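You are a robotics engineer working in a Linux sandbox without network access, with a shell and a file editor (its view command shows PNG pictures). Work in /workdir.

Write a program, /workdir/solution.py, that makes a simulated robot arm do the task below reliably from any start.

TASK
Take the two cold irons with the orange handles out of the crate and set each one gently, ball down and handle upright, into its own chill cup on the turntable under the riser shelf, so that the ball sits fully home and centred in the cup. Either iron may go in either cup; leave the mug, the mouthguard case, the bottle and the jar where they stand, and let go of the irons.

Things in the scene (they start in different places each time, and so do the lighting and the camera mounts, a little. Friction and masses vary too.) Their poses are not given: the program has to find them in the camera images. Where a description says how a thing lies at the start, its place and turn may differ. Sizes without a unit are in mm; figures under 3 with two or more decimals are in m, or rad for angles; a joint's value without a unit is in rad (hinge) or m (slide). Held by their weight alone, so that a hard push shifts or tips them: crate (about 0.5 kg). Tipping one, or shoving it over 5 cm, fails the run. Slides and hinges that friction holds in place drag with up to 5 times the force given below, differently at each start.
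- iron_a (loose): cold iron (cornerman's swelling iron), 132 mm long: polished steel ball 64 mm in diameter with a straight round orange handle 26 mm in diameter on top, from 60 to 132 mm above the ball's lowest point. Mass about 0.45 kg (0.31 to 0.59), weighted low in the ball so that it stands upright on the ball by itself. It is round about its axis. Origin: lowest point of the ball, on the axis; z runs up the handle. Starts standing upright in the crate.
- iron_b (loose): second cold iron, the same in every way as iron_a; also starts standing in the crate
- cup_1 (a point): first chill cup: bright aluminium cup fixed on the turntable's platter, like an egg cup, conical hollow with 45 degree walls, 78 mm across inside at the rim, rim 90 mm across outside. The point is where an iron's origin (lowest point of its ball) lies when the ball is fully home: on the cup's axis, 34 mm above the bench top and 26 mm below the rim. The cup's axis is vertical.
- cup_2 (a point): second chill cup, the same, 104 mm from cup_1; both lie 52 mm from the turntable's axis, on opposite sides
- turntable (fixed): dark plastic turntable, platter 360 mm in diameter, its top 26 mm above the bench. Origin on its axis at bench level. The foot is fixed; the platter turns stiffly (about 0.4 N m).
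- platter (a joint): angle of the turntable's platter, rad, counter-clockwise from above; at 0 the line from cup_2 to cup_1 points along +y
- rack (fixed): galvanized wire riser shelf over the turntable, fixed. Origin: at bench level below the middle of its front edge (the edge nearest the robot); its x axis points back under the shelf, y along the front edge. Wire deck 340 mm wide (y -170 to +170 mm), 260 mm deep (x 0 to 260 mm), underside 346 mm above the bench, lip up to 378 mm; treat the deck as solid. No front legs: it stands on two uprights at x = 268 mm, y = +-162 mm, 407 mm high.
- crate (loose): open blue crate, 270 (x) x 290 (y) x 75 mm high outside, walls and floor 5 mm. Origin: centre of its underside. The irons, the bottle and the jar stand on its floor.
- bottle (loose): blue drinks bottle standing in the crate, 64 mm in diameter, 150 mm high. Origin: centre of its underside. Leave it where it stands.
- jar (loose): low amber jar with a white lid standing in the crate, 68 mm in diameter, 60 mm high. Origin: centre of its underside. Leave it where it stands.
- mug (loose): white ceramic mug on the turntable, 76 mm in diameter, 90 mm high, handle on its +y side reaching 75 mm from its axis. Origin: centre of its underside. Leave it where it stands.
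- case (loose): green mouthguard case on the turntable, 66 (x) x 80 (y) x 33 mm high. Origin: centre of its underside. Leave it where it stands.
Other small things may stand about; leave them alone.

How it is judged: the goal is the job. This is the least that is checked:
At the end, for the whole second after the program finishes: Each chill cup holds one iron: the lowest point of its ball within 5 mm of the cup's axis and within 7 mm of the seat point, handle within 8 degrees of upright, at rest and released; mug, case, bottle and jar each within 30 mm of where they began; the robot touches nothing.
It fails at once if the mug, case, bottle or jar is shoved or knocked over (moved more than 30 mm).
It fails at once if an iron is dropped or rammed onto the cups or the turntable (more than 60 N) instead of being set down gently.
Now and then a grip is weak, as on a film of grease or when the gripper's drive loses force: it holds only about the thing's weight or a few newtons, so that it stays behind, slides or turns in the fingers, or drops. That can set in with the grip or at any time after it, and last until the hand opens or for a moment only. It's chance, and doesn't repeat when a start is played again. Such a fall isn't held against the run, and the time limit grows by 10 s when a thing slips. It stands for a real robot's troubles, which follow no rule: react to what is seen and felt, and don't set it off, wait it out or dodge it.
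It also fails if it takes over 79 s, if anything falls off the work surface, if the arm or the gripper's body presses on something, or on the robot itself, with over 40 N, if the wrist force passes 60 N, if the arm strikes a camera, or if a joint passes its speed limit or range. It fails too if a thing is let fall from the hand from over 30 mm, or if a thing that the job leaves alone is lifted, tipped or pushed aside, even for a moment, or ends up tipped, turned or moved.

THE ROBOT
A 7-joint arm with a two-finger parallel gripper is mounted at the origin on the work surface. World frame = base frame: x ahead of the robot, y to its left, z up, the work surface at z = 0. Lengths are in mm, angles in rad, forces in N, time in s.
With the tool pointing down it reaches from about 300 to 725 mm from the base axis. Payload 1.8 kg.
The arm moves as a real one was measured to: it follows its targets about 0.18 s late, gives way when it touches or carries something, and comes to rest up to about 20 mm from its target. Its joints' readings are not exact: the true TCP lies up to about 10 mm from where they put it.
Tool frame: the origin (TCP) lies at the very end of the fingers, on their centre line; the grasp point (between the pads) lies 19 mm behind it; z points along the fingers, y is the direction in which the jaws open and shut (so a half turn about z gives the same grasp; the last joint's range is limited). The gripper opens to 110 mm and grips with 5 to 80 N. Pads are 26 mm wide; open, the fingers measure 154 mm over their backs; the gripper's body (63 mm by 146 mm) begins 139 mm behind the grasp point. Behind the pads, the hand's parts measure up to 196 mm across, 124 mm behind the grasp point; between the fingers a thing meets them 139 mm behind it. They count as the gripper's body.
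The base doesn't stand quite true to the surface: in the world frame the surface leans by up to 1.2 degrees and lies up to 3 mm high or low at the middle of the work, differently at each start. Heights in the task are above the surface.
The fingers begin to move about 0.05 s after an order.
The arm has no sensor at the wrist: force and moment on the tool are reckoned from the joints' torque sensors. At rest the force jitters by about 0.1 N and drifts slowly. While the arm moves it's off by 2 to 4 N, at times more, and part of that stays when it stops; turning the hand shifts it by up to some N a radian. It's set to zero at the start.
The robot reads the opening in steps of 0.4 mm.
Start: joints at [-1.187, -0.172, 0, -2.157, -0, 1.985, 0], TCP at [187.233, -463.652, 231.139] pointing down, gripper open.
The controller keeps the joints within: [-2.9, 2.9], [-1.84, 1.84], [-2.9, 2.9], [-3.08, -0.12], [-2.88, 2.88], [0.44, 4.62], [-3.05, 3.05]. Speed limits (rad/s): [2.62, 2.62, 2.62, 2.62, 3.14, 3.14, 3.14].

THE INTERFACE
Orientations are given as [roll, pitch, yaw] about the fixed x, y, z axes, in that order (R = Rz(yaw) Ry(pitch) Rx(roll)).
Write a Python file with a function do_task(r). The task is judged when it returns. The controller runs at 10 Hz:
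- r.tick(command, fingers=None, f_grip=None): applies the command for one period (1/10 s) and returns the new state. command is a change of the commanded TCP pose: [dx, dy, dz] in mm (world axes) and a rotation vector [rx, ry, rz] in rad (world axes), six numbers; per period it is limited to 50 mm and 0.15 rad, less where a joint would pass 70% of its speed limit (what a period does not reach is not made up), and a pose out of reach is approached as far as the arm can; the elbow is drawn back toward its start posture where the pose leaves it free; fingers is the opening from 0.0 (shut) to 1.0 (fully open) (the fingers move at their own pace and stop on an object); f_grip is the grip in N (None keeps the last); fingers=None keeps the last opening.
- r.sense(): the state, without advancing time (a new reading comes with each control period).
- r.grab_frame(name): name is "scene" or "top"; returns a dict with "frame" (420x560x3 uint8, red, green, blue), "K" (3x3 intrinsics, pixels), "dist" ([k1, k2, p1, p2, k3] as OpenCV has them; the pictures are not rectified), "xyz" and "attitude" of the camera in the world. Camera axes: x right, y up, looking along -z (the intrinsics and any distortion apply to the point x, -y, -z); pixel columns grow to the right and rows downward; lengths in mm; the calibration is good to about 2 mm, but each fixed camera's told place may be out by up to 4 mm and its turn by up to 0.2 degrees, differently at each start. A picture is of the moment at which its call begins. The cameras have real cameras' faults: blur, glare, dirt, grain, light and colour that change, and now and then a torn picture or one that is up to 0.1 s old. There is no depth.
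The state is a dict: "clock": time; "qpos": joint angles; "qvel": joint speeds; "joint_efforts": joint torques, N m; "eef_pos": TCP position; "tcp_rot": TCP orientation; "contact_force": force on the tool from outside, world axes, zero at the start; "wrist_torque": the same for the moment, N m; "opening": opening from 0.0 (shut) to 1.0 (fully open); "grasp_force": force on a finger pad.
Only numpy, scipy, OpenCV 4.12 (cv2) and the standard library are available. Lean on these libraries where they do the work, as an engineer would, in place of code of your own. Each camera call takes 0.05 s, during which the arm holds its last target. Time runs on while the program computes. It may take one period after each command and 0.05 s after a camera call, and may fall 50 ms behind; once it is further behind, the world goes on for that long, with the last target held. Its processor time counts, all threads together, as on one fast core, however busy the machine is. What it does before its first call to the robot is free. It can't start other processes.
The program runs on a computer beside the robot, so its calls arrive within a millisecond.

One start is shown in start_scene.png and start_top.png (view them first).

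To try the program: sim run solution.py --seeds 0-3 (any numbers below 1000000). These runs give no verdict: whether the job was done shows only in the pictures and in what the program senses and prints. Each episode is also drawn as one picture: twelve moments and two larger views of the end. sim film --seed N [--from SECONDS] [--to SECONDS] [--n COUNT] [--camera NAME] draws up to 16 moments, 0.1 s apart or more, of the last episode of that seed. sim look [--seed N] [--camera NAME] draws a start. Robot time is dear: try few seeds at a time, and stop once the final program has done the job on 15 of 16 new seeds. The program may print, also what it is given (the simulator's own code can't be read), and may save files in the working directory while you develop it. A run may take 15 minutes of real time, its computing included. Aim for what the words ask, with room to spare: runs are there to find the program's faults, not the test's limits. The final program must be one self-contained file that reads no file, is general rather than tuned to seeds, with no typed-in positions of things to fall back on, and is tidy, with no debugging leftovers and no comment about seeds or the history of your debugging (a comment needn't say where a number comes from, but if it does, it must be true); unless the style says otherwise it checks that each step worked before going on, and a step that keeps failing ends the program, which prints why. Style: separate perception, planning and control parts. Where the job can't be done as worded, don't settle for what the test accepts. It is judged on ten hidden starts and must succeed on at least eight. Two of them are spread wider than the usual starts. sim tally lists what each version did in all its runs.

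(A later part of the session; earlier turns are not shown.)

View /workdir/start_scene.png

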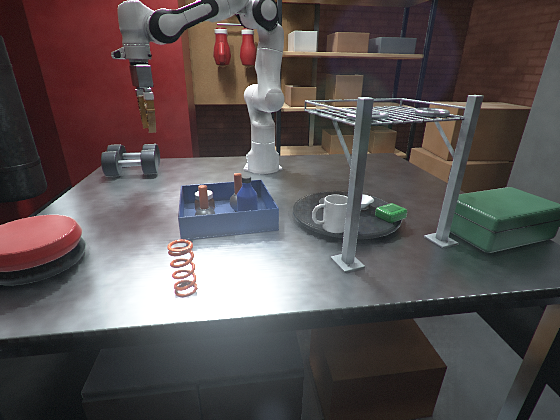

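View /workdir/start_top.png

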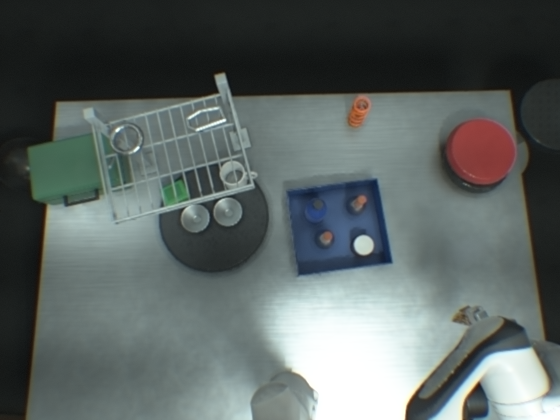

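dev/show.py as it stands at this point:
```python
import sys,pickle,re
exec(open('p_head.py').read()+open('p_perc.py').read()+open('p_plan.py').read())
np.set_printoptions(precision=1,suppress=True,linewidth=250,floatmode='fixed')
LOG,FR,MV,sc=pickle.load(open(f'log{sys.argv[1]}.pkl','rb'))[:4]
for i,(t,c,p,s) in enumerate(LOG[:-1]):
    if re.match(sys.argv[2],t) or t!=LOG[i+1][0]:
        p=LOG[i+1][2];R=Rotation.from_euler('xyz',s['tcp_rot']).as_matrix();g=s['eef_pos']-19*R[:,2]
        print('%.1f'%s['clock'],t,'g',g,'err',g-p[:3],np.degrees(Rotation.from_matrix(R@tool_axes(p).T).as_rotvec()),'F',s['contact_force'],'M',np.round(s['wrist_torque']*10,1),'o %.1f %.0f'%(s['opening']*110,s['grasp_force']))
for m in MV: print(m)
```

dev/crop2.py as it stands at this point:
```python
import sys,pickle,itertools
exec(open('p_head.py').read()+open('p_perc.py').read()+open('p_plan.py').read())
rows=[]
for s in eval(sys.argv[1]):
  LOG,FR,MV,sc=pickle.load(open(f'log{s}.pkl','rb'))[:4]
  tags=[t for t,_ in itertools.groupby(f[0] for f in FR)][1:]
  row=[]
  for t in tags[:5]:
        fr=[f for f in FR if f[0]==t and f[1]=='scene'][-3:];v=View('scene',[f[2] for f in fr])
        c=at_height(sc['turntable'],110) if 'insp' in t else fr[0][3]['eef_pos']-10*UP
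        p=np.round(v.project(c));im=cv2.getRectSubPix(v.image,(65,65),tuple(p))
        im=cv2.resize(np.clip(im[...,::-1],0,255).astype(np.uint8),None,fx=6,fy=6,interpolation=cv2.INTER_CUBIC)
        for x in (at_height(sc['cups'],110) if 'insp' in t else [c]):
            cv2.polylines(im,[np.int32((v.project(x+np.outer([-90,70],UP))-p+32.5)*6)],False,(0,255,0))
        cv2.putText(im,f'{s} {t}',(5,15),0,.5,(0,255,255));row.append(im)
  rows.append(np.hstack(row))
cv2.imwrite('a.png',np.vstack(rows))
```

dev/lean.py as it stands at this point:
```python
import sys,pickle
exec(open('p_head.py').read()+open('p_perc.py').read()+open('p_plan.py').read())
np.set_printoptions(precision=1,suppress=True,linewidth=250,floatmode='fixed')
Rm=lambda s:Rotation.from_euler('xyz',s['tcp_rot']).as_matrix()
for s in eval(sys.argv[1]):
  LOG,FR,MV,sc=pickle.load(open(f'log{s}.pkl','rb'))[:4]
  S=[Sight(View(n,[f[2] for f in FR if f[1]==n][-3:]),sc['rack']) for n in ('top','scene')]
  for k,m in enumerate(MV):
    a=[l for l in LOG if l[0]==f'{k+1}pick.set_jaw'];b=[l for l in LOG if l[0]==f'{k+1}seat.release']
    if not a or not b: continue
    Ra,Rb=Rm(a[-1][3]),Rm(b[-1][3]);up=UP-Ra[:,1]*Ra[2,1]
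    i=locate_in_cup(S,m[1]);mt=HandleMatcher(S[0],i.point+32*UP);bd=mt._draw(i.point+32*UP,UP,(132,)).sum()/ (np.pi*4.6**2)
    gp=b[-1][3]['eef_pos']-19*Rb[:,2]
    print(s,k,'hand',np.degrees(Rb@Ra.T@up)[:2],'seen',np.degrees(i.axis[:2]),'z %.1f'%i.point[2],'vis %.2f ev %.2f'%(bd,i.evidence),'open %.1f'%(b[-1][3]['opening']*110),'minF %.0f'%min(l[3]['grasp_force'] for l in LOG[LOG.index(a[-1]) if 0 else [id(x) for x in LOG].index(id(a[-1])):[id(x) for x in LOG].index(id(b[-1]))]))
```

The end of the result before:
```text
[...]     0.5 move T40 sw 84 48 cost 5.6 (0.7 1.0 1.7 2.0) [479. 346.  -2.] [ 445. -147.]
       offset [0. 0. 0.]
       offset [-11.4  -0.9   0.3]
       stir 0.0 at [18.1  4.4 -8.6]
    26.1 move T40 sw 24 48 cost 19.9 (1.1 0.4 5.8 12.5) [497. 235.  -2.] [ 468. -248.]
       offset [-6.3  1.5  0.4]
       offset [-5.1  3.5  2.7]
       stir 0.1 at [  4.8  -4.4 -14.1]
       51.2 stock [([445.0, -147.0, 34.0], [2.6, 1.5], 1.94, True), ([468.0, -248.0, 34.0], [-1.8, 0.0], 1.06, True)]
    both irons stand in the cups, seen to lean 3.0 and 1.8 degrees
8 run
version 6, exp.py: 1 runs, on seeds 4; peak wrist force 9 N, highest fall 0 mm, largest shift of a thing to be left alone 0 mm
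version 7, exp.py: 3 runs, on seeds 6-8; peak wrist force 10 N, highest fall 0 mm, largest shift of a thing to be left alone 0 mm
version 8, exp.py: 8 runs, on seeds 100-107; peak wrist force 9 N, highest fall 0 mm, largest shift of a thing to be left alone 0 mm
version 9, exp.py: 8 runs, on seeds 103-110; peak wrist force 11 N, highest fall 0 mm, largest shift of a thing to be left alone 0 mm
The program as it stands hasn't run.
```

```bash
cd /workdir/dev; python3 show.py 109 '2seat|2pick.set_j' | cut -c1-175 | grep -E ' 2'; python3 crop2.py 109,110,103,108
```

View /workdir/dev/a.png

```bash
cd /workdir/dev; sim film --seed 110 --from 26 --to 42 --n 12 --camera top
```

```text
6.4 1pick g [480.7 365.1 219.0] err [-0.3 -3.7 -4.0] [ 0.6  1.9 -0.1] F [ 0.9 -2.1 -1.5] M [ 3.9 20.3 -3.8] o 65.9 0
6.8 1pick.settle g [482.7 373.5 221.7] err [ 1.6  4.7 -1.3] [-0.3 -0.3  0.2] F [-1.0 -2.3 -0.2] M [ 5.1 18.7 -1.0] o 65.9 0
8.1 1pick g [482.6 367.3 109.0] err [-0.4 -1.1  7.1] [-0.1 -0.2 -0.2] F [-1.1 -2.5 -1.5] M [ 4.6 20.3 -1.3] o 65.9 0
9.0 1pick.settle g [485.4 369.1 100.9] err [ 2.4  0.7 -1.1] [-0.4 -1.0  0.2] F [ 0.0 -2.5 -1.2] M [ 4.3 20.5 -2.9] o 65.9 0
9.6 1pick.set_jaw g [485.4 371.1 101.5] err [ 2.3  2.6 -0.4] [-0.1 -0.7  0.4] F [-1.0 -2.2  1.0] M [ 6.8 18.6 -1.4] o 22.4 79
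10.7 1pick g [481.0 371.6 212.5] err [ -0.1   2.8 -10.5] [ 1.2  0.1 -0.4] F [-1.5 -1.8 -5.7] M [ 5.3 32.1 -0.1] o 22.4 79
11.0 1pick.settle g [478.1 368.7 221.2] err [-2.9 -0.1 -1.8] [ 0.9  1.1 -0.2] F [-0.3 -1.6 -5.6] M [ 7.1 31.7 -0.8] o 22.4 79
15.1 1carry g [588.1 -74.1 197.9] err [-15.4  -9.1   4.6] [-0.4 -1.2 -3.0] F [-0.9 -1.9 -5.1] M [17.4 28.2 -1.9] o 22.4 79
15.4 1carry.settle g [599.6 -73.9 193.7] err [-3.8 -8.9  0.4] [-0.7 -0.2 -0.7] F [ 0.1 -1.5 -5.4] M [16.4 29.1 -2.5] o 22.4 79
17.1 1carry g [ 665.5 -153.1  173.2] err [-1.5  4.0 -5.6] [ 0.7  0.8 -1.1] F [-0.1 -1.3 -6.2] M [ 8.1 32.2 -1.3] o 22.4 79
17.6 1seat g [ 681.4 -156.4  171.9] err [-5.3  2.2 11.0] [0.9 0.3 1.0] F [-1.1 -1.5 -4.9] M [ 8.8 31.0  0.1] o 22.4 79
18.1 1seat.settle g [ 687.9 -159.8  159.6] err [ 1.3 -1.1 -1.3] [-0.6  0.3  0.9] F [-0.8 -2.2 -5.4] M [ 9.3 31.6 -1.8] o 22.4 79
18.4 1seat g [ 688.1 -161.7  157.9] err [ 1.4 -3.0 -3.0] [-0.6  0.2  0.6] F [-1.1 -2.0 -5.3] M [ 9.2 31.6 -1.0] o 22.4 79
20.1 1seat.lower g [ 691.1 -156.2  144.1] err [ 9.4 -0.1 19.3] [ 0.0 -1.3  0.4] F [-5.3 -0.5  2.8] M [ 4.5 20.5 -0.4] o 22.4 79
21.2 1seat.stir g [ 690.5 -155.9  143.9] err [12.6 -1.6 29.8] [ 0.0 -1.4  0.0] F [-4.5 -1.0  5.3] M [ 4.1 12.9 -0.5] o 22.4 79
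22.4 1seat.release g [ 690.8 -154.9  143.9] err [13.6  0.8 18.0] [-0.4  0.1 -0.0] F [ 0.5 -3.6 -0.9] M [ 1.5 15.1 -3.5] o 22.4 79
24.1 1seat g [ 609.1 -135.8  212.9] err [ 5.2 -3.5  8.9] [-0.5 -0.4 -0.7] F [-1.2 -1.3 -0.4] M [ 4.3 19.3 -1.1] o 54.0 0
27.5 2pick g [598.2 233.1 215.1] err [-2.1 -0.9 -7.9] [ 0.6  1.0 -1.1] F [ 0.4 -2.4  0.6] M [-1.7  8.9 -0.6] o 65.9 0
27.9 2pick.settle g [604.9 240.2 216.5] err [ 4.6  6.2 -6.5] [0.2 1.1 0.9] F [ 0.6 -1.3  0.1] M [-3.4  9.2 -1.7] o 65.9 0
29.2 2pick g [601.6 233.2 107.4] err [-0.6 -1.6  5.1] [-0.6  0.5  0.5] F [-0.4 -1.7 -0.7] M [-3.4  9.5  0.3] o 65.9 0
30.1 2pick.settle g [605.1 235.6  98.4] err [ 2.9  0.9 -3.9] [-0.2 -0.2  0.1] F [-0.4 -2.2 -0.1] M [-3.0  9.6  0.4] o 65.9 0
30.2 2pick.set_jaw g [605.5 236.0 100.0] err [ 3.4  1.3 -2.3] [ 0.0 -0.3 -0.1] F [ 0.5 -2.5 -0.2] M [-3.4  9.6 -1.3] o 60.3 0
30.3 2pick.set_jaw g [605.9 236.4 101.4] err [ 3.8  1.7 -0.9] [ 0.2 -0.3 -0.3] F [ 0.2 -2.6 -0.5] M [-4.3  9.7 -0.9] o 50.8 0
30.4 2pick.set_jaw g [606.2 236.7 102.2] err [ 4.0  1.9 -0.1] [ 0.2 -0.4 -0.4] F [-0.1 -2.8  0.1] M [-2.9  9.6 -0.5] o 40.6 0
30.5 2pick.set_jaw g [606.2 236.8 102.3] err [4.0 2.0 0.0] [ 0.3 -0.4 -0.5] F [ 0.1 -3.1  0.4] M [-2.2  9.6 -0.9] o 30.8 0
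30.6 2pick.set_jaw g [606.2 236.7 102.3] err [ 4.0  1.9 -0.0] [ 0.3 -0.4 -0.6] F [ 1.0 -3.1  1.6] M [-3.7  6.9 -2.4] o 22.8 80
30.7 2pick.set_jaw g [606.2 236.6 102.3] err [ 4.0  1.9 -0.0] [ 0.3 -0.4 -0.7] F [ 0.2 -2.3  1.3] M [-1.1  9.3 -0.7] o 22.8 80
31.8 2pick g [598.2 232.5 213.8] err [-2.1 -1.5 -9.2] [-0.1 -0.5 -0.6] F [-0.4 -1.9 -3.2] M [-5.2 13.8  0.2] o 20.7 80
32.1 2pick.settle g [597.9 232.2 229.0] err [-2.4 -1.8  6.0] [-0.1 -0.5 -0.4] F [ 0.1 -2.7 -3.8] M [-6.0 13.9 -1.0] o 20.7 80
34.3 2carry g [503.1 -21.5 198.7] err [-9.5  3.2  3.5] [ 0.6  0.1 -0.0] F [ 0.5 -2.4 -3.3] M [-4.2 14.2 -2.4] o 20.7 80
34.6 2carry.settle g [504.4 -27.4 197.4] err [-8.2 -2.7  2.2] [ 0.7 -0.2  0.1] F [ 1.1 -2.7 -3.9] M [-4.9 14.7 -3.4] o 20.7 80
36.2 2carry g [ 568.2 -109.2  178.5] err [-2.1  6.6  0.6] [-0.2 -0.5  0.1] F [-0.5 -1.8 -3.3] M [-3.1 14.1  0.6] o 20.7 80
36.3 2seat g [ 572.4 -116.9  177.0] err [-1.3 -0.6  1.9] [-0.4 -0.5 -0.2] F [-0.3 -2.3 -3.3] M [-3.4 14.4 -0.5] o 20.7 80
36.4 2seat g [ 575.6 -121.7  175.4] err [-2.8 -4.8  4.1] [-0.5 -0.5 -0.4] F [-1.1 -2.7 -3.1] M [-3.0 14.6  0.6] o 20.7 80
36.5 2seat g [ 578.6 -123.4  173.4] err [-4.5 -5.9  5.8] [-0.4 -0.5 -0.4] F [-0.6 -2.0 -3.5] M [-3.5 15.0 -0.6] o 20.7 80
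36.6 2seat g [ 581.9 -123.0  170.7] err [-5.8 -4.9  6.8] [-0.3 -0.4 -0.4] F [-0.1 -2.2 -3.0] M [-2.3 14.7 -1.0] o 20.7 80
36.7 2seat g [ 585.7 -121.8  167.3] err [-6.6 -3.1  7.2] [-0.2 -0.3 -0.3] F [-0.5 -1.8 -3.4] M [-2.9 14.8 -0.1] o 20.7 80
36.8 2seat g [ 589.8 -120.6  163.5] err [-2.9 -1.9  3.6] [-0.1 -0.1 -0.2] F [ 0.1 -2.5 -3.6] M [-2.4 14.5 -1.1] o 20.7 80
36.9 2seat.settle g [ 593.1 -120.2  159.7] err [ 0.5 -1.4 -0.2] [-0.1  0.1 -0.1] F [-0.5 -1.8 -4.1] M [-3.6 14.3  0.7] o 20.7 80
37.0 2seat.settle g [ 595.1 -120.3  157.0] err [ 2.5 -1.5 -3.0] [-0.2  0.3 -0.1] F [-0.1 -3.1 -3.7] M [-2.4 14.0 -1.0] o 20.7 80
37.1 2seat.settle g [ 596.0 -120.4  155.7] err [ 3.4 -1.7 -4.2] [-0.2  0.4 -0.1] F [ 0.0 -3.6 -3.8] M [-3.1 14.2 -1.4] o 20.7 80
37.2 2seat.settle g [ 596.3 -120.6  155.7] err [ 3.6 -1.8 -4.2] [-0.2  0.4 -0.1] F [-0.3 -3.3 -3.1] M [-1.9 14.0 -0.8] o 20.7 80
37.3 2seat.settle g [ 596.4 -120.9  155.9] err [ 3.8 -2.1 -4.0] [-0.2  0.3 -0.1] F [-0.5 -3.2 -3.2] M [-2.4 14.0 -0.6] o 20.7 80
37.4 2seat g [ 596.4 -121.1  156.0] err [ 3.8 -2.4 -3.9] [-0.2  0.3 -0.1] F [-0.1 -3.2 -3.4] M [-2.7 14.3 -1.2] o 20.7 80
37.5 2seat g [ 596.4 -121.2  156.0] err [ 3.8 -2.5 -3.9] [-0.2  0.3 -0.1] F [-0.3 -3.2 -3.0] M [-2.1 14.2 -1.0] o 20.7 80
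37.6 2seat g [ 596.4 -121.2  156.0] err [ 3.8 -2.5 -3.9] [-0.2  0.3 -0.1] F [-0.4 -3.3 -3.1] M [-2.0 14.3 -1.0] o 20.7 80
37.7 2seat.lower g [ 596.4 -121.2  156.0] err [ 3.8 -2.4 -1.4] [-0.2  0.3 -0.1] F [-0.3 -3.4 -3.0] M [-2.1 14.1 -1.1] o 20.7 80
37.8 2seat.lower g [ 596.6 -120.8  156.1] err [ 4.0 -2.1  1.2] [-0.1  0.2 -0.1] F [-0.6 -3.3 -3.0] M [-2.0 14.1 -0.6] o 20.7 80
37.9 2seat.lower g [ 596.9 -120.1  156.2] err [ 4.3 -1.4  3.8] [0.0 0.1 0.0] F [-0.5 -3.3 -3.2] M [-2.3 14.2 -0.6] o 20.7 80
38.0 2seat.lower g [ 597.1 -119.4  156.0] err [ 4.5 -0.7  6.1] [0.2 0.0 0.1] F [-0.5 -2.6 -3.2] M [-2.3 14.2 -0.2] o 20.7 80
38.1 2seat.lower g [ 597.0 -118.7  154.7] err [4.4 0.0 7.3] [0.3 0.0 0.2] F [-0.3 -3.3 -3.6] M [-3.3 14.4 -0.6] o 20.7 80
38.2 2seat.lower g [ 596.6 -118.1  152.6] err [4.0 0.6 7.7] [0.5 0.1 0.3] F [ 0.3 -2.5 -3.2] M [-2.5 14.6 -1.6] o 20.7 80
38.3 2seat.lower g [ 596.4 -117.9  150.1] err [3.8 0.9 7.7] [0.5 0.2 0.3] F [-0.7 -3.1 -3.7] M [-3.8 14.5 -0.2] o 20.7 80
38.4 2seat.lower g [ 596.3 -117.9  147.4] err [3.7 0.8 7.5] [0.5 0.2 0.3] F [-0.6 -1.8 -3.3] M [-3.2 14.4  0.4] o 20.7 80
38.5 2seat.lower g [ 596.1 -118.0  144.7] err [3.5 0.7 7.2] [0.4 0.2 0.2] F [-0.4 -1.1 -3.4] M [-3.1 14.2 -0.1] o 20.7 80
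38.6 2seat.lower g [ 595.7 -118.1  142.0] err [3.1 0.7 7.0] [0.4 0.2 0.2] F [ 0.3 -1.5 -3.2] M [-2.6 14.3 -1.6] o 20.7 80
38.7 2seat.lower g [ 595.3 -118.1  139.4] err [2.7 0.7 7.0] [0.4 0.1 0.2] F [ 0.7 -2.2 -3.4] M [-3.1 14.4 -2.4] o 20.7 80
38.8 2seat.lower g [ 595.4 -118.8  137.7] err [ 2.7 -0.1  7.8] [0.2 0.0 0.1] F [-0.2 -2.9 -1.8] M [-4.6 15.5 -2.8] o 20.7 80
38.9 2seat.lower g [ 595.5 -119.0  137.2] err [ 2.9 -0.3  9.8] [ 0.3 -0.2  0.1] F [-0.8 -1.7 -0.8] M [-2.7 14.3 -0.9] o 20.7 80
39.0 2seat.lower g [ 595.9 -118.9  137.2] err [ 3.3 -0.1 12.3] [ 0.3 -0.4  0.1] F [-1.0 -1.6  0.2] M [-2.1 13.5 -0.7] o 20.7 80
39.1 2seat.lower g [ 596.4 -118.6  137.1] err [ 4.1 -0.4 14.7] [ 0.3 -0.6  0.1] F [-1.8 -1.9  0.9] M [-1.8 12.2  0.8] o 20.7 80
39.2 2seat.lower g [ 597.1 -118.3  137.0] err [ 5.3 -0.6 17.1] [ 0.3 -0.8  0.0] F [-1.8 -1.8  1.6] M [-1.5 10.8  1.0] o 20.7 80
39.3 2seat.lower g [ 598.1 -117.9  136.9] err [ 6.8 -0.7 19.1] [ 0.2 -1.0 -0.0] F [-0.8 -2.0  2.5] M [-1.2  8.9 -0.5] o 20.7 80
39.4 2seat.lower g [ 599.1 -117.5  136.7] err [ 8.0 -0.7 20.6] [ 0.1 -1.2 -0.0] F [-0.7 -2.3  2.9] M [-0.9  7.1 -0.3] o 20.3 80
39.5 2seat.lower g [ 600.0 -117.1  136.5] err [ 9.0 -0.7 22.0] [ 0.1 -1.3 -0.1] F [-0.8 -2.5  3.4] M [-1.0  5.6 -0.1] o 20.3 80
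39.6 2seat.lower g [ 600.6 -116.8  136.4] err [ 9.8 -0.6 23.2] [-0.0 -1.4 -0.0] F [-0.1 -2.2  4.4] M [ 0.0  4.0 -0.5] o 20.3 80
39.7 2seat.lower g [ 601.0 -116.6  136.3] err [10.1 -0.7 23.9] [-0.1 -1.4 -0.0] F [-0.1 -2.2  4.6] M [-0.8  3.2 -0.5] o 20.3 80
39.8 2seat.stir g [ 601.2 -116.4  136.2] err [ 7.3 -2.7 24.6] [-0.1 -1.5 -0.0] F [-0.3 -2.2  4.7] M [-1.1  2.6 -0.3] o 20.3 80
39.9 2seat.stir g [ 601.6 -116.1  136.1] err [ 8.2 -5.3 25.3] [-0.2 -1.5  0.0] F [-0.0 -3.0  4.6] M [-3.7  1.7 -1.4] o 20.3 80
40.0 2seat.stir g [ 602.4 -115.6  135.9] err [11.4 -5.5 25.9] [-0.3 -1.6  0.1] F [ 0.5 -3.5  5.0] M [-5.4  0.5 -2.6] o 20.3 80
40.1 2seat.stir g [ 603.1 -115.1  135.7] err [14.3 -4.3 26.3] [-0.4 -1.7  0.1] F [ 1.4 -3.3  4.9] M [-6.2 -0.8 -3.7] o 20.3 80
40.2 2seat.stir g [ 603.2 -115.1  135.6] err [15.9 -2.2 26.9] [-0.4 -1.7  0.1] F [ 1.6 -2.3  5.3] M [-2.7 -1.6 -2.9] o 20.3 80
40.3 2seat.stir g [ 603.2 -115.2  135.6] err [16.1 -0.0 27.3] [-0.4 -1.7  0.1] F [ 1.5 -1.5  5.6] M [ 0.0 -2.0 -1.4] o 20.3 80
40.4 2seat.stir g [ 603.1 -115.4  135.6] err [15.0  1.8 27.7] [-0.4 -1.7  0.1] F [ 1.9 -0.6  5.5] M [ 2.5 -2.8 -0.5] o 20.3 80
40.5 2seat.stir g [ 603.1 -115.6  135.6] err [12.5  2.6 28.0] [-0.4 -1.7  0.1] F [ 1.9 -0.0  5.5] M [ 4.9 -3.0  0.1] o 20.3 80
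40.6 2seat.stir g [ 603.4 -115.7  135.6] err [ 9.6  2.1 28.4] [-0.5 -1.7  0.2] F [0.9 0.4 5.4] M [6.8 0.1 1.2] o 20.3 80
40.7 2seat.stir g [ 604.3 -115.5  135.3] err [ 7.9  0.5 28.5] [-0.6 -1.6  0.3] F [0.3 0.0 5.7] M [6.5 0.9 1.2] o 20.0 80
40.8 2seat.stir g [ 606.1 -114.9  134.7] err [ 9.5 -2.5 28.3] [-0.7 -1.4  0.4] F [ 1.0 -0.1  4.3] M [3.7 1.0 0.3] o 20.0 80
40.9 2seat.stir g [ 608.2 -114.3  134.1] err [15.5 -4.2 28.5] [-0.8 -1.3  0.3] F [-1.2 -1.8  7.2] M [-0.1  6.6 -0.7] o 20.0 80
41.0 2seat.stir g [ 608.3 -114.1  134.0] err [15.2 -5.6 28.0] [-0.8 -1.2  0.3] F [-1.4 -2.5  7.7] M [-0.0  4.6 -0.3] o 20.0 80
41.1 2seat.stir g [ 608.3 -114.0  134.0] err [18.4 -7.6 27.4] [-0.9 -1.1  0.2] F [-1.1 -3.0  7.7] M [-1.5  3.6 -1.0] o 20.0 80
41.2 2seat.stir g [ 608.3 -113.9  133.9] err [23.4 -7.4 26.7] [-0.9 -1.0  0.1] F [-0.8 -3.3  8.1] M [-2.1  2.1 -1.3] o 20.0 80
41.3 2seat.stir g [ 608.2 -114.0  133.9] err [28.2 -6.0 25.9] [-0.9 -1.0  0.1] F [-0.2 -2.7  8.1] M [-0.9  0.5 -1.2] o 20.0 80
41.4 2seat.stir g [ 607.8 -114.3  134.0] err [31.8 -3.9 25.1] [-0.8 -0.9  0.0] F [ 2.1 -1.8  6.8] M [ 2.2 -4.7 -0.8] o 20.0 80
41.5 2seat.stir g [ 607.2 -114.7  134.1] err [32.9 -1.6 25.1] [-0.7 -0.9  0.0] F [ 4.0 -0.9  5.9] M [ 4.9 -9.0 -0.9] o 20.0 80
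41.6 2seat.stir g [ 606.5 -115.1  134.3] err [31.7  0.1 25.5] [-0.6 -0.8 -0.0] F [4.1 0.3 5.3] M [  8.1 -13.3   2.1] o 20.0 80
41.7 2seat.stir g [ 606.0 -115.5  134.4] err [29.2  0.7 26.1] [-0.5 -0.7 -0.1] F [5.2 1.1 5.3] M [ 10.2 -16.9   2.2] o 20.0 80
41.8 2seat.stir g [ 605.9 -115.6  134.5] err [26.1  0.0 26.7] [-0.5 -0.7 -0.1] F [5.3 0.4 4.7] M [  8.9 -16.4   2.0] o 20.0 80
41.9 2seat.stir g [ 605.8 -115.7  134.6] err [23.1 -1.8 27.5] [-0.4 -0.6 -0.1] F [ 5.8 -0.2  3.3] M [  6.4 -15.4   0.3] o 20.0 80
42.0 2seat.stir g [ 605.8 -115.6  134.6] err [22.1 -5.2 28.9] [-0.3 -0.6 -0.1] F [ 5.5 -1.0  3.1] M [  4.2 -14.4  -0.4] o 20.0 80
42.1 2seat.stir g [ 606.3 -115.1  134.4] err [25.2 -7.0 30.1] [-0.3 -0.6 -0.0] F [ 4.6 -2.4  4.5] M [  0.5 -13.4  -1.2] o 20.0 80
42.2 2seat.release g [ 606.5 -114.8  134.2] err [25.2 -6.6 28.5] [-0.3 -0.6 -0.0] F [ 4.4 -3.3  5.3] M [ -1.0 -13.7  -1.7] o 20.0 80
42.3 2seat.release g [ 606.6 -114.9  134.3] err [25.0 -6.3 26.7] [-0.3 -0.6  0.0] F [ 4.2 -3.0  5.2] M [  0.6 -13.0  -1.4] o 20.0 80
42.4 2seat.release g [ 606.6 -114.8  134.3] err [24.9 -5.9 24.9] [-0.3 -0.5  0.0] F [ 4.1 -2.8  4.6] M [  0.7 -12.2  -1.3] o 20.0 80
42.5 2seat.release g [ 606.5 -114.9  134.4] err [24.6 -5.7 23.5] [-0.4 -0.4  0.0] F [ 4.8 -2.8  3.6] M [  0.3 -12.6  -1.8] o 20.0 80
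42.6 2seat.release g [ 606.3 -115.0  134.5] err [24.3 -5.5 22.6] [-0.3 -0.3  0.0] F [ 5.4 -2.8  2.3] M [ -0.0 -13.4  -2.1] o 20.0 80
42.7 2seat.release g [ 606.1 -115.1  134.7] err [23.9 -5.4 22.3] [-0.3 -0.2  0.0] F [ 5.9 -2.5  2.2] M [  0.5 -13.2  -3.0] o 20.0 80
42.8 2seat.release g [ 605.9 -115.2  134.8] err [23.5 -5.4 22.0] [-0.2 -0.0  0.0] F [ 6.2 -2.1  2.0] M [  0.4 -13.0  -3.2] o 20.0 80
42.9 2seat.release g [ 605.8 -115.3  134.9] err [23.2 -5.5 21.8] [-0.2  0.0  0.0] F [ 6.4 -1.9  2.0] M [  0.8 -12.8  -3.2] o 20.0 80
43.0 2seat.release g [ 605.8 -115.4  135.0] err [22.9 -5.7 21.5] [-0.1  0.1  0.0] F [ 6.3 -2.0  1.8] M [  0.4 -12.4  -3.4] o 20.0 80
43.1 2seat.release g [ 605.7 -115.4  135.1] err [22.6 -5.8 21.3] [-0.1  0.1  0.0] F [ 6.1 -2.0  1.6] M [ -0.0 -12.1  -3.1] o 20.0 80
43.2 2seat.release g [ 605.7 -115.4  135.1] err [22.4 -5.9 21.2] [-0.1  0.1  0.0] F [ 5.8 -2.0  1.4] M [ -0.2 -12.0  -2.9] o 20.0 80
43.3 2seat.release g [ 605.7 -115.4  135.2] err [22.2 -6.0 21.1] [-0.1  0.1  0.0] F [ 5.8 -2.1  1.6] M [ -0.5 -11.7  -2.9] o 20.0 80
43.4 2seat.release.set_jaw g [ 605.1 -115.1  134.8] err [21.7 -5.8 20.7] [-0.0  0.3  0.1] F [ 0.4 -2.1  1.8] M [-1.8  7.3 -1.4] o 29.1 0
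43.5 2seat.release.set_jaw g [ 599.8 -113.3  130.2] err [16.3 -3.9 16.1] [0.5 1.3 0.3] F [-0.2 -2.2 -0.1] M [-1.2 10.2 -0.9] o 58.9 0
43.6 2seat.release.set_jaw g [ 597.0 -113.9  127.4] err [13.6 -4.5 13.4] [0.7 1.8 0.3] F [-1.6 -2.2 -0.3] M [-2.1  9.8  1.8] o 65.2 0
43.7 2seat.release.set_jaw g [ 596.3 -114.6  126.4] err [12.8 -5.3 12.4] [0.8 2.0 0.3] F [-1.2 -2.2 -0.6] M [-3.1  9.6  0.9] o 65.9 0
43.8 2seat.release.set_jaw g [ 596.3 -114.7  126.2] err [0.0 0.0 0.0] [0.8 2.0 0.3] F [-1.3 -1.9 -0.6] M [-3.3  9.7  1.4] o 65.9 0
43.9 2seat g [ 596.3 -114.4  126.2] err [ 1.9  0.8 -4.1] [0.8 2.0 0.3] F [-1.0 -2.3 -0.4] M [-2.7  9.3  0.8] o 65.9 0
44.0 2seat g [ 596.3 -114.4  126.2] err [  5.6   1.6 -12.2] [0.7 2.0 0.3] F [-0.9 -2.2 -0.7] M [-3.1  9.5  1.0] o 65.9 0
44.1 2seat g [ 596.2 -115.5  126.9] err [ 10.1   1.5 -21.5] [0.6 2.0 0.3] F [-0.6 -2.3 -0.6] M [-2.0  9.2  0.2] o 65.9 0
44.2 2seat g [ 595.7 -117.1  131.0] err [ 14.1   0.9 -27.4] [0.5 1.9 0.3] F [ 0.1 -2.3 -1.4] M [-3.2  9.5 -0.7] o 65.9 0
44.3 2seat g [ 593.9 -118.5  139.4] err [ 16.9   0.5 -28.9] [0.5 1.7 0.3] F [ 0.5 -2.3 -1.1] M [-2.9  9.6 -1.6] o 65.9 0
44.4 2seat g [ 590.7 -119.4  151.1] err [ 17.8   0.4 -26.4] [0.5 1.5 0.3] F [ 0.0 -1.8 -0.9] M [-3.3  9.8 -0.8] o 65.9 0
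44.5 2seat g [ 586.1 -119.9  164.3] err [ 16.5   0.6 -20.5] [0.5 1.2 0.3] F [ 0.7 -2.4 -1.2] M [-4.4  9.9 -2.1] o 65.9 0
44.6 2seat g [ 580.8 -120.0  176.9] err [ 12.8   0.8 -11.3] [0.5 0.9 0.3] F [ 1.0 -2.3  0.1] M [-2.5  9.7 -2.9] o 65.9 0
48.3 2inspect g [ 187.6 -435.0  258.6] err [-4.4 -6.0 -1.4] [ 0.3  0.4 -1.0] F [-0.0 -1.3  0.0] M [-0.5  0.0 -2.3] o 65.9 0
55.0 3pick.set_jaw g [ 606.6 -117.5  139.0] err [6.3 1.6 2.0] [0.2 0.1 0.1] F [ 0.3 -1.2 -0.9] M [2.1 4.2 0.1] o 20.7 80
55.8 3pick g [ 585.1 -122.2  169.5] err [-1.9 -0.2 -9.5] [ 0.4  3.0 -0.6] F [-0.0 -2.7 -3.4] M [-3.6 12.6 -2.0] o 20.7 80
56.1 3pick.settle g [ 578.7 -122.8  179.9] err [-8.3 -0.7  0.9] [ 0.3  0.9 -0.4] F [ 0.2 -2.8 -4.5] M [-5.0 14.8 -2.6] o 20.7 80
56.5 3carry g [ 579.3 -122.3  179.4] err [-7.2 -0.4  0.4] [ 0.1  0.4 -0.2] F [ 0.2 -2.4 -4.5] M [-4.7 15.0 -1.5] o 20.7 80
56.8 3carry.settle g [ 580.4 -121.8  180.0] err [-6.1  0.2  1.0] [ 0.1  0.2 -0.1] F [ 0.5 -1.3 -3.7] M [-3.3 14.8 -1.9] o 20.7 80
57.5 3carry g [ 578.5 -125.1  178.2] err [ 8.8 -1.5  0.8] [ 0.0 -0.0 -0.0] F [ 1.2 -2.2 -3.8] M [-3.8 14.4 -3.0] o 20.7 80
58.1 3seat g [ 577.8 -122.5  167.8] err [-14.2   4.0   8.3] [ 0.0 -0.4 -0.0] F [ 0.2 -1.8 -3.1] M [-2.8 14.9 -1.5] o 20.7 80
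58.6 3seat.settle g [ 589.9 -125.8  157.5] err [-2.1  0.8 -2.0] [-0.1 -0.1 -0.0] F [ 0.1 -3.3 -3.3] M [-2.4 14.4 -1.2] o 20.7 80
58.9 3seat g [ 594.8 -127.0  158.7] err [ 2.8 -0.5 -0.8] [-0.2 -0.3 -0.0] F [-0.7 -2.5 -3.6] M [-3.2 14.7  0.2] o 20.7 80
60.6 3seat.lower g [ 594.2 -122.1  144.0] err [11.6  1.1 11.2] [ 0.5 -0.4  0.2] F [-5.2 -0.4  6.4] M [ 6.6 20.6  2.9] o 20.7 80
63.0 3seat.stir g [ 590.5 -119.9  141.4] err [12.8  0.1 20.0] [-0.4 -0.8  0.1] F [-3.4  1.0  6.5] M [10.5 13.5  4.4] o 20.7 80
63.7 3seat.release g [ 590.4 -119.2  141.7] err [15.4 -3.5  8.3] [-0.7 -0.2 -0.3] F [-0.1 -1.8  0.5] M [0.5 7.8 0.3] o 20.7 80
(array([600.3, 234.0,  -0.7]), array([ 587.0, -122.0]), array([600.3, 234.0, 102.3,   0.4,   0.4]), array([ 587.0, -122.0,  137.0,    0.2,    0.4]))
```

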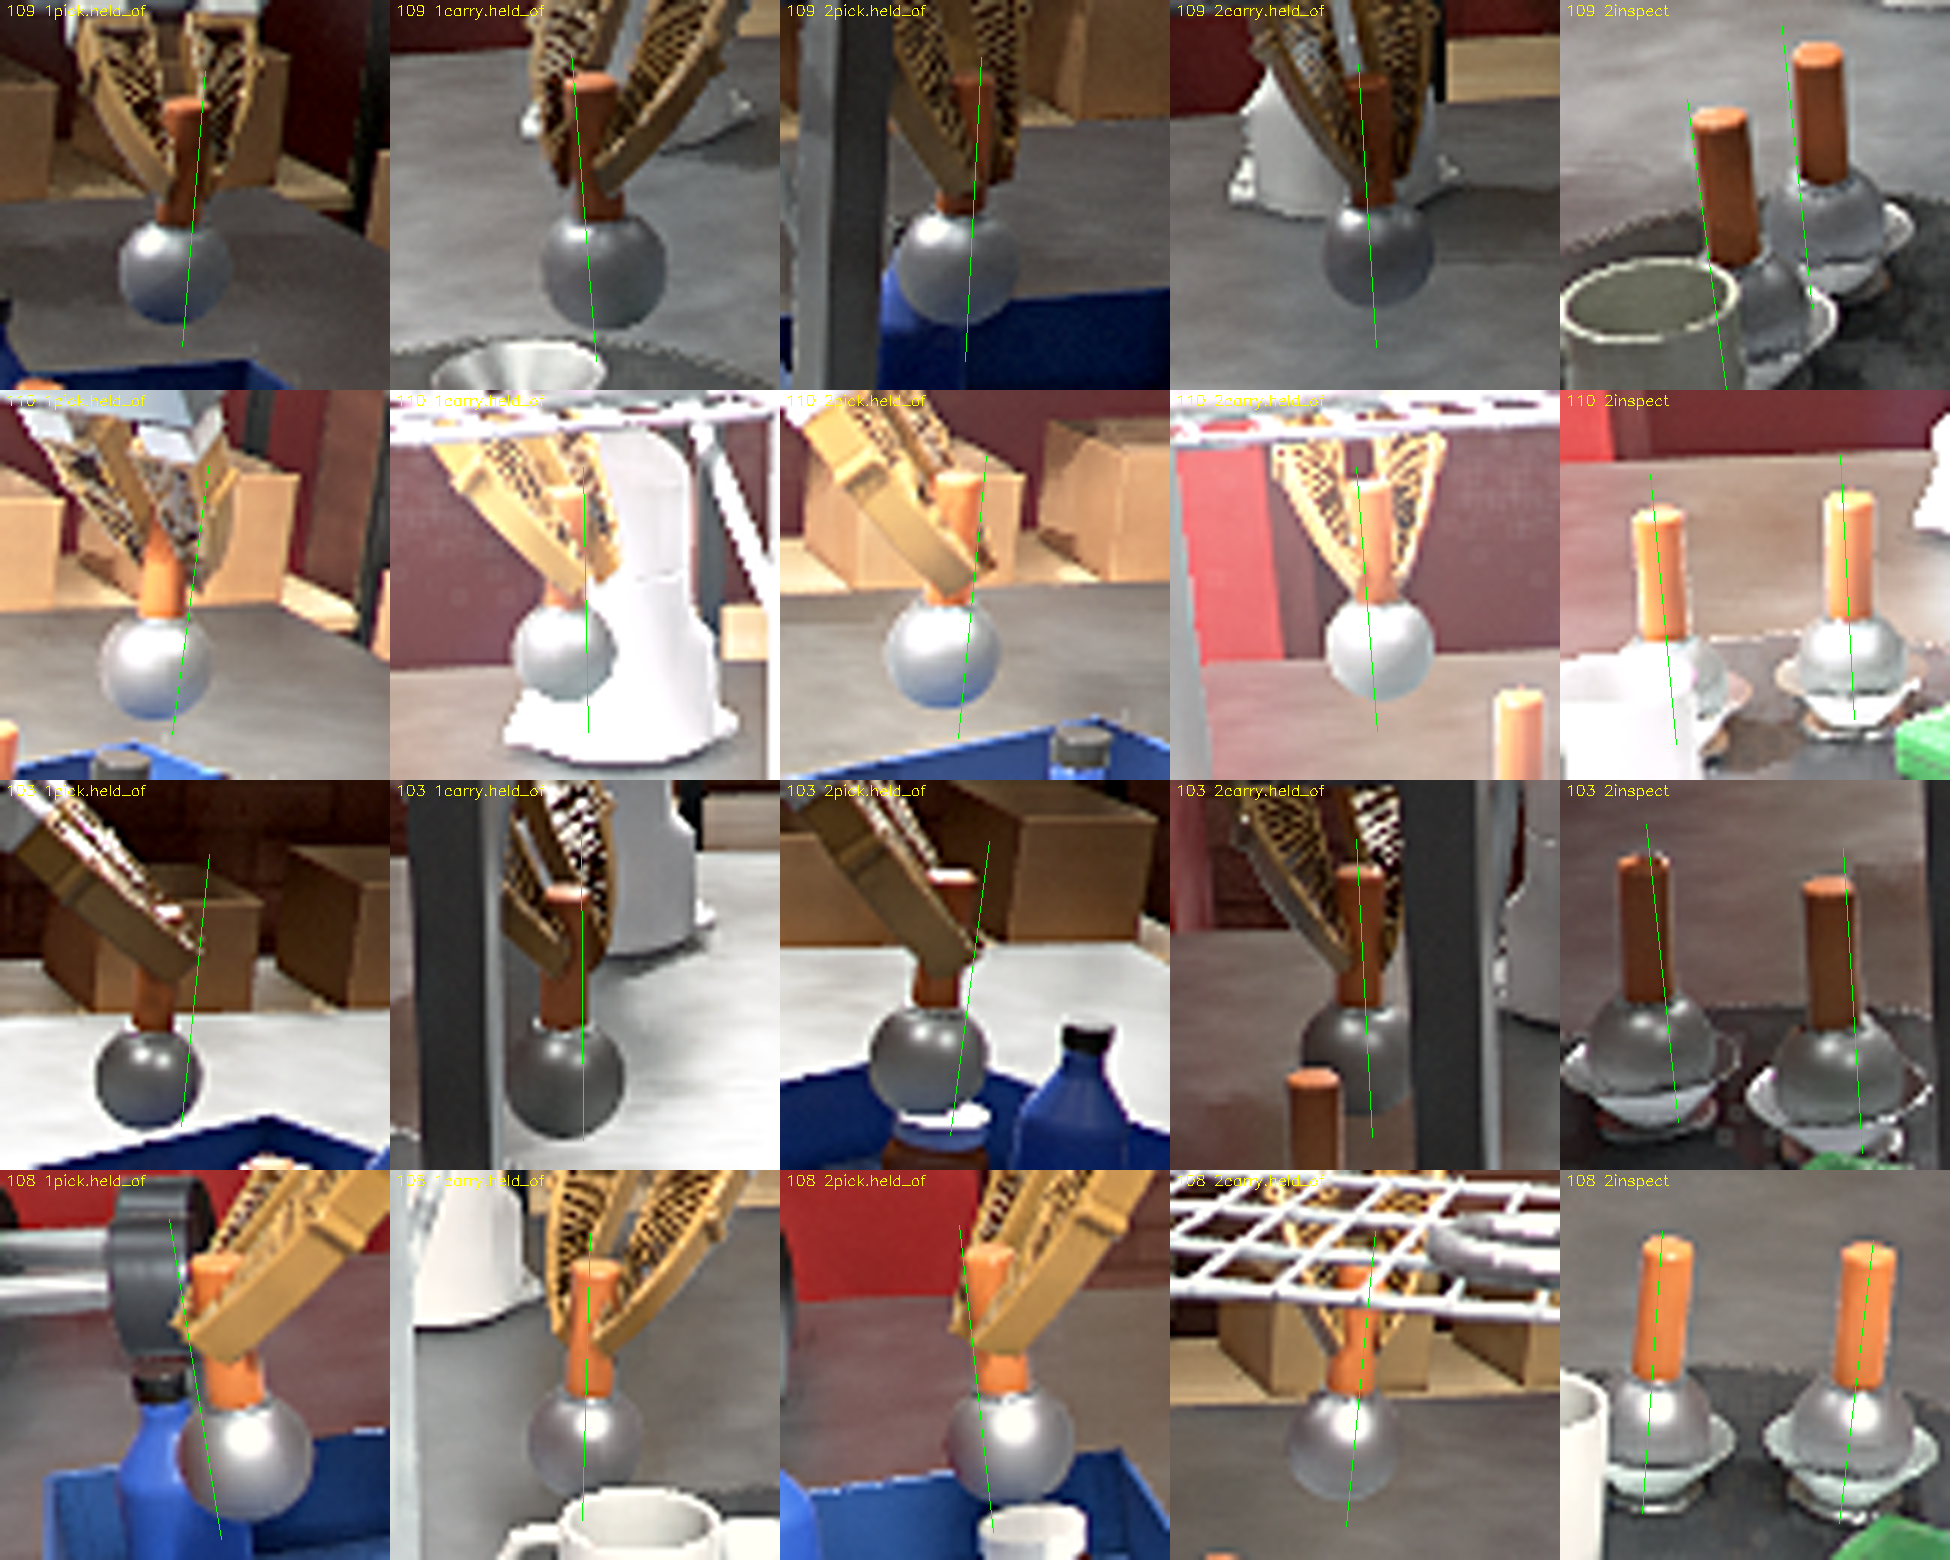

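```text
picture: /workdir/dev/pics/part_0_110.png
```

View /workdir/dev/pics/part_0_110.png

```bash
cd /workdir/dev; cat > act.py <<'E'
import sys,pickle
exec(open('p_head.py').read()+open('p_perc.py').read()+open('p_plan.py').read())
L=[]
def shortfall(m,w): L.append(m.reshape(m.shape[1],-1).min(1));return np.zeros(1)
for s in eval(sys.argv[1]):
  LOG,FR,MV,sc=pickle.load(open(f'log{s}.pkl','rb'))[:4];sc=Scene(**sc)
  Q=np.array([l[3]['qpos'] for l in LOG]);J,g,R=jacobian(Q);T=np.array([l[3]['clock'] for l in LOG])
  ob=Obstacles(sc,[]);S=np.vstack([FINGER_SPHERES,BODY_SPHERES]);P=coordinates(g[:,None]+S[:,:3]@R.transpose(0,2,1))
  L.clear();arm_cost(ob,Q[None],np.zeros((1,len(Q))),np.linalg.svd(J)[1][None,:,-1])
  held=np.array([l[3]['grasp_force']>5 and 'carry' in l[0] for l in LOG]);IP=coordinates(g[:,None]+IRON_SPHERES[:,:3])
  M=dict(deck=(ob.rack_gap(P)-S[:,3]).min(1),keep=(ob.keeper_gap(P)-S[:,3]).min(1),arm=L[0],self=L[1],lim=L[2]*100,ag=L[3]*100,ik=np.where(held,(ob.keeper_gap(IP)-IRON_SPHERES[:,3]).min(1),999),ig=np.where(held,ob.ground_gap(IP[...,0])-32,999))
  print(s,' '.join('%s %3.0f@%-12s'%(k,v.min(),LOG[v.argmin()][0][:7]+'%.0f'%T[v.argmin()]) for k,v in M.items()))
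E
python3 act.py 'list(range(4,9))+list(range(100,111))'
```

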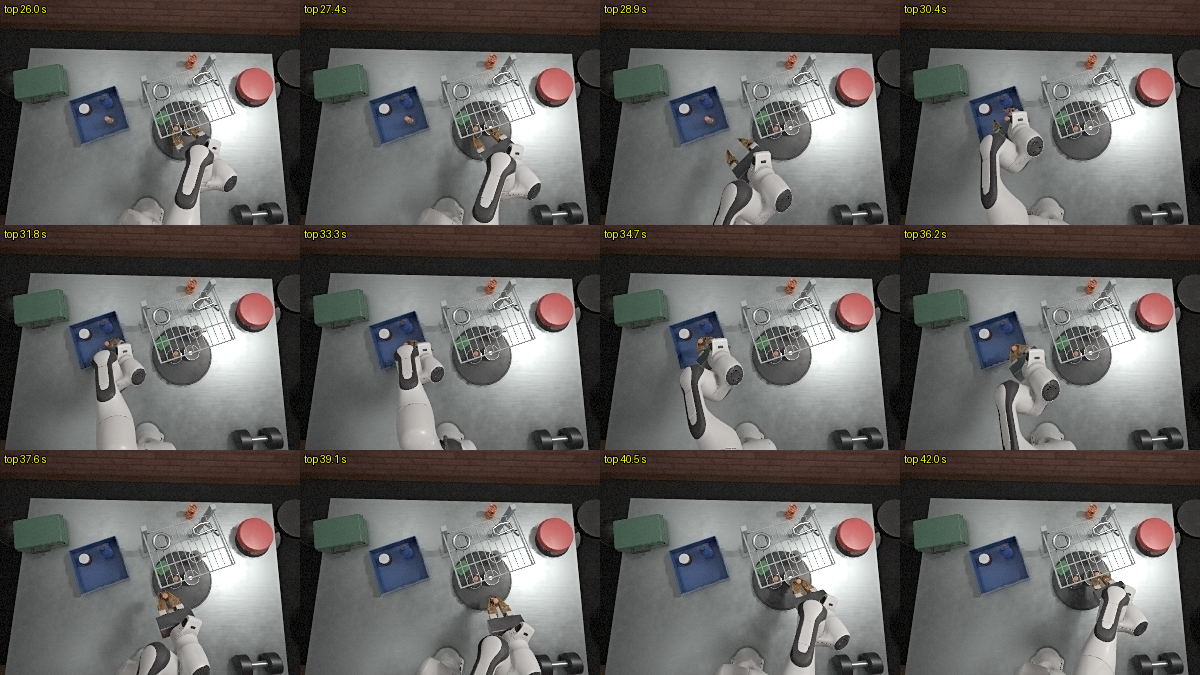

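```text
4 deck  24@3inspec59    keep  28@2pick.s27    arm   0@2pick28      self  93@4inspec79    lim   3@2inspec47    ag   4@3pick50      ik  29@1carry9      ig  16@3carry58    
5 deck  24@1pick8       keep  -1@1seat.s21    arm  20@2seat.s38    self  93@1carry13     lim  15@1carry13     ag  12@1carry16     ik  19@2carry33     ig  12@1carry17    
6 deck  24@1seat16      keep  21@2pick.s28    arm  31@2seat41      self  80@2pick23      lim  11@2pick23      ag   9@2pick.s29    ik  23@1carry11     ig  17@1carry15    
7 deck  41@1pick4       keep  31@1seat.l18    arm  35@2pick.s27    self  78@2carry31     lim  11@2carry31     ag  10@2carry.33    ik  51@2carry35     ig  12@2carry35    
8 deck  22@1pick.s4     keep  12@2pick.s27    arm  20@2pick.s27    self  48@2carry32     lim  15@2carry32     ag  10@1seat13      ik  43@2carry30     ig  16@2carry34    
100 deck  29@1pick.s4     keep  38@2pick27      arm  26@1pick8       self  59@1carry10     lim  27@1carry10     ag  13@1carry10     ik  29@3carry53     ig  15@3carry53    
101 deck  34@1pick.s9     keep  15@2pick.s26    arm  35@2seat.l36    self 156@1pick4       lim  35@1pick4       ag  12@1pick5       ik  32@2carry29     ig  12@2carry34    
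102 deck  37@2seat.s40    keep  10@2pick.s30    arm  33@1seat.s16    self 107@2pick27      lim  29@2inspec45    ag  11@1seat.s20    ik  37@3carry56     ig  12@1carry16    
103 deck  34@2seat.s36    keep  21@2seat.s39    arm  35@2seat.s36    self 131@1pick5       lim  27@1pick5       ag  11@1pick7       ik  63@1carry15     ig  18@2carry35    
104 deck  35@2seat.s36    keep  19@1seat.s18    arm  17@2seat.s36    self 104@1pick8       lim  28@1pick3       ag  10@1carry11     ik  35@2carry30     ig  19@2carry35    
105 deck  41@2pick24      keep  27@2pick.s28    arm  42@1seat.s16    self 101@2carry33     lim  23@1carry12     ag  10@1carry12     ik  12@1carry11     ig  14@2carry36    
106 deck  26@1seat.s19    keep  19@1seat.s22    arm  28@2seat.s40    self 148@1carry16     lim  32@1carry16     ag  13@2pick32      ik  24@1carry18     ig  11@1carry18    
107 deck  35@2pick23      keep  29@2pick.s27    arm  28@2seat.s36    self  58@2pick23      lim  25@2carry33     ag  11@1pick.s4     ik  31@1carry14     ig  12@2carry35    
108 deck  38@1carry10     keep  35@1pick.s5     arm  36@2seat.s34    self  61@1carry11     lim  28@1carry11     ag  12@1carry11     ik  39@1carry13     ig  17@1carry13    
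109 deck -10@3pick.s54    keep  19@2pick.s30    arm  -2@3pick.s55    self 102@2pick24      lim  28@1carry15     ag   6@2pick25      ik  28@1carry17     ig  10@1carry17    
110 deck   0@1pick5       keep  21@1pick.s10    arm  19@1seat.l20    self  50@2carry38     lim   1@2carry37     ag   9@2pick34      ik  42@1carry19     ig  16@2carry41
```

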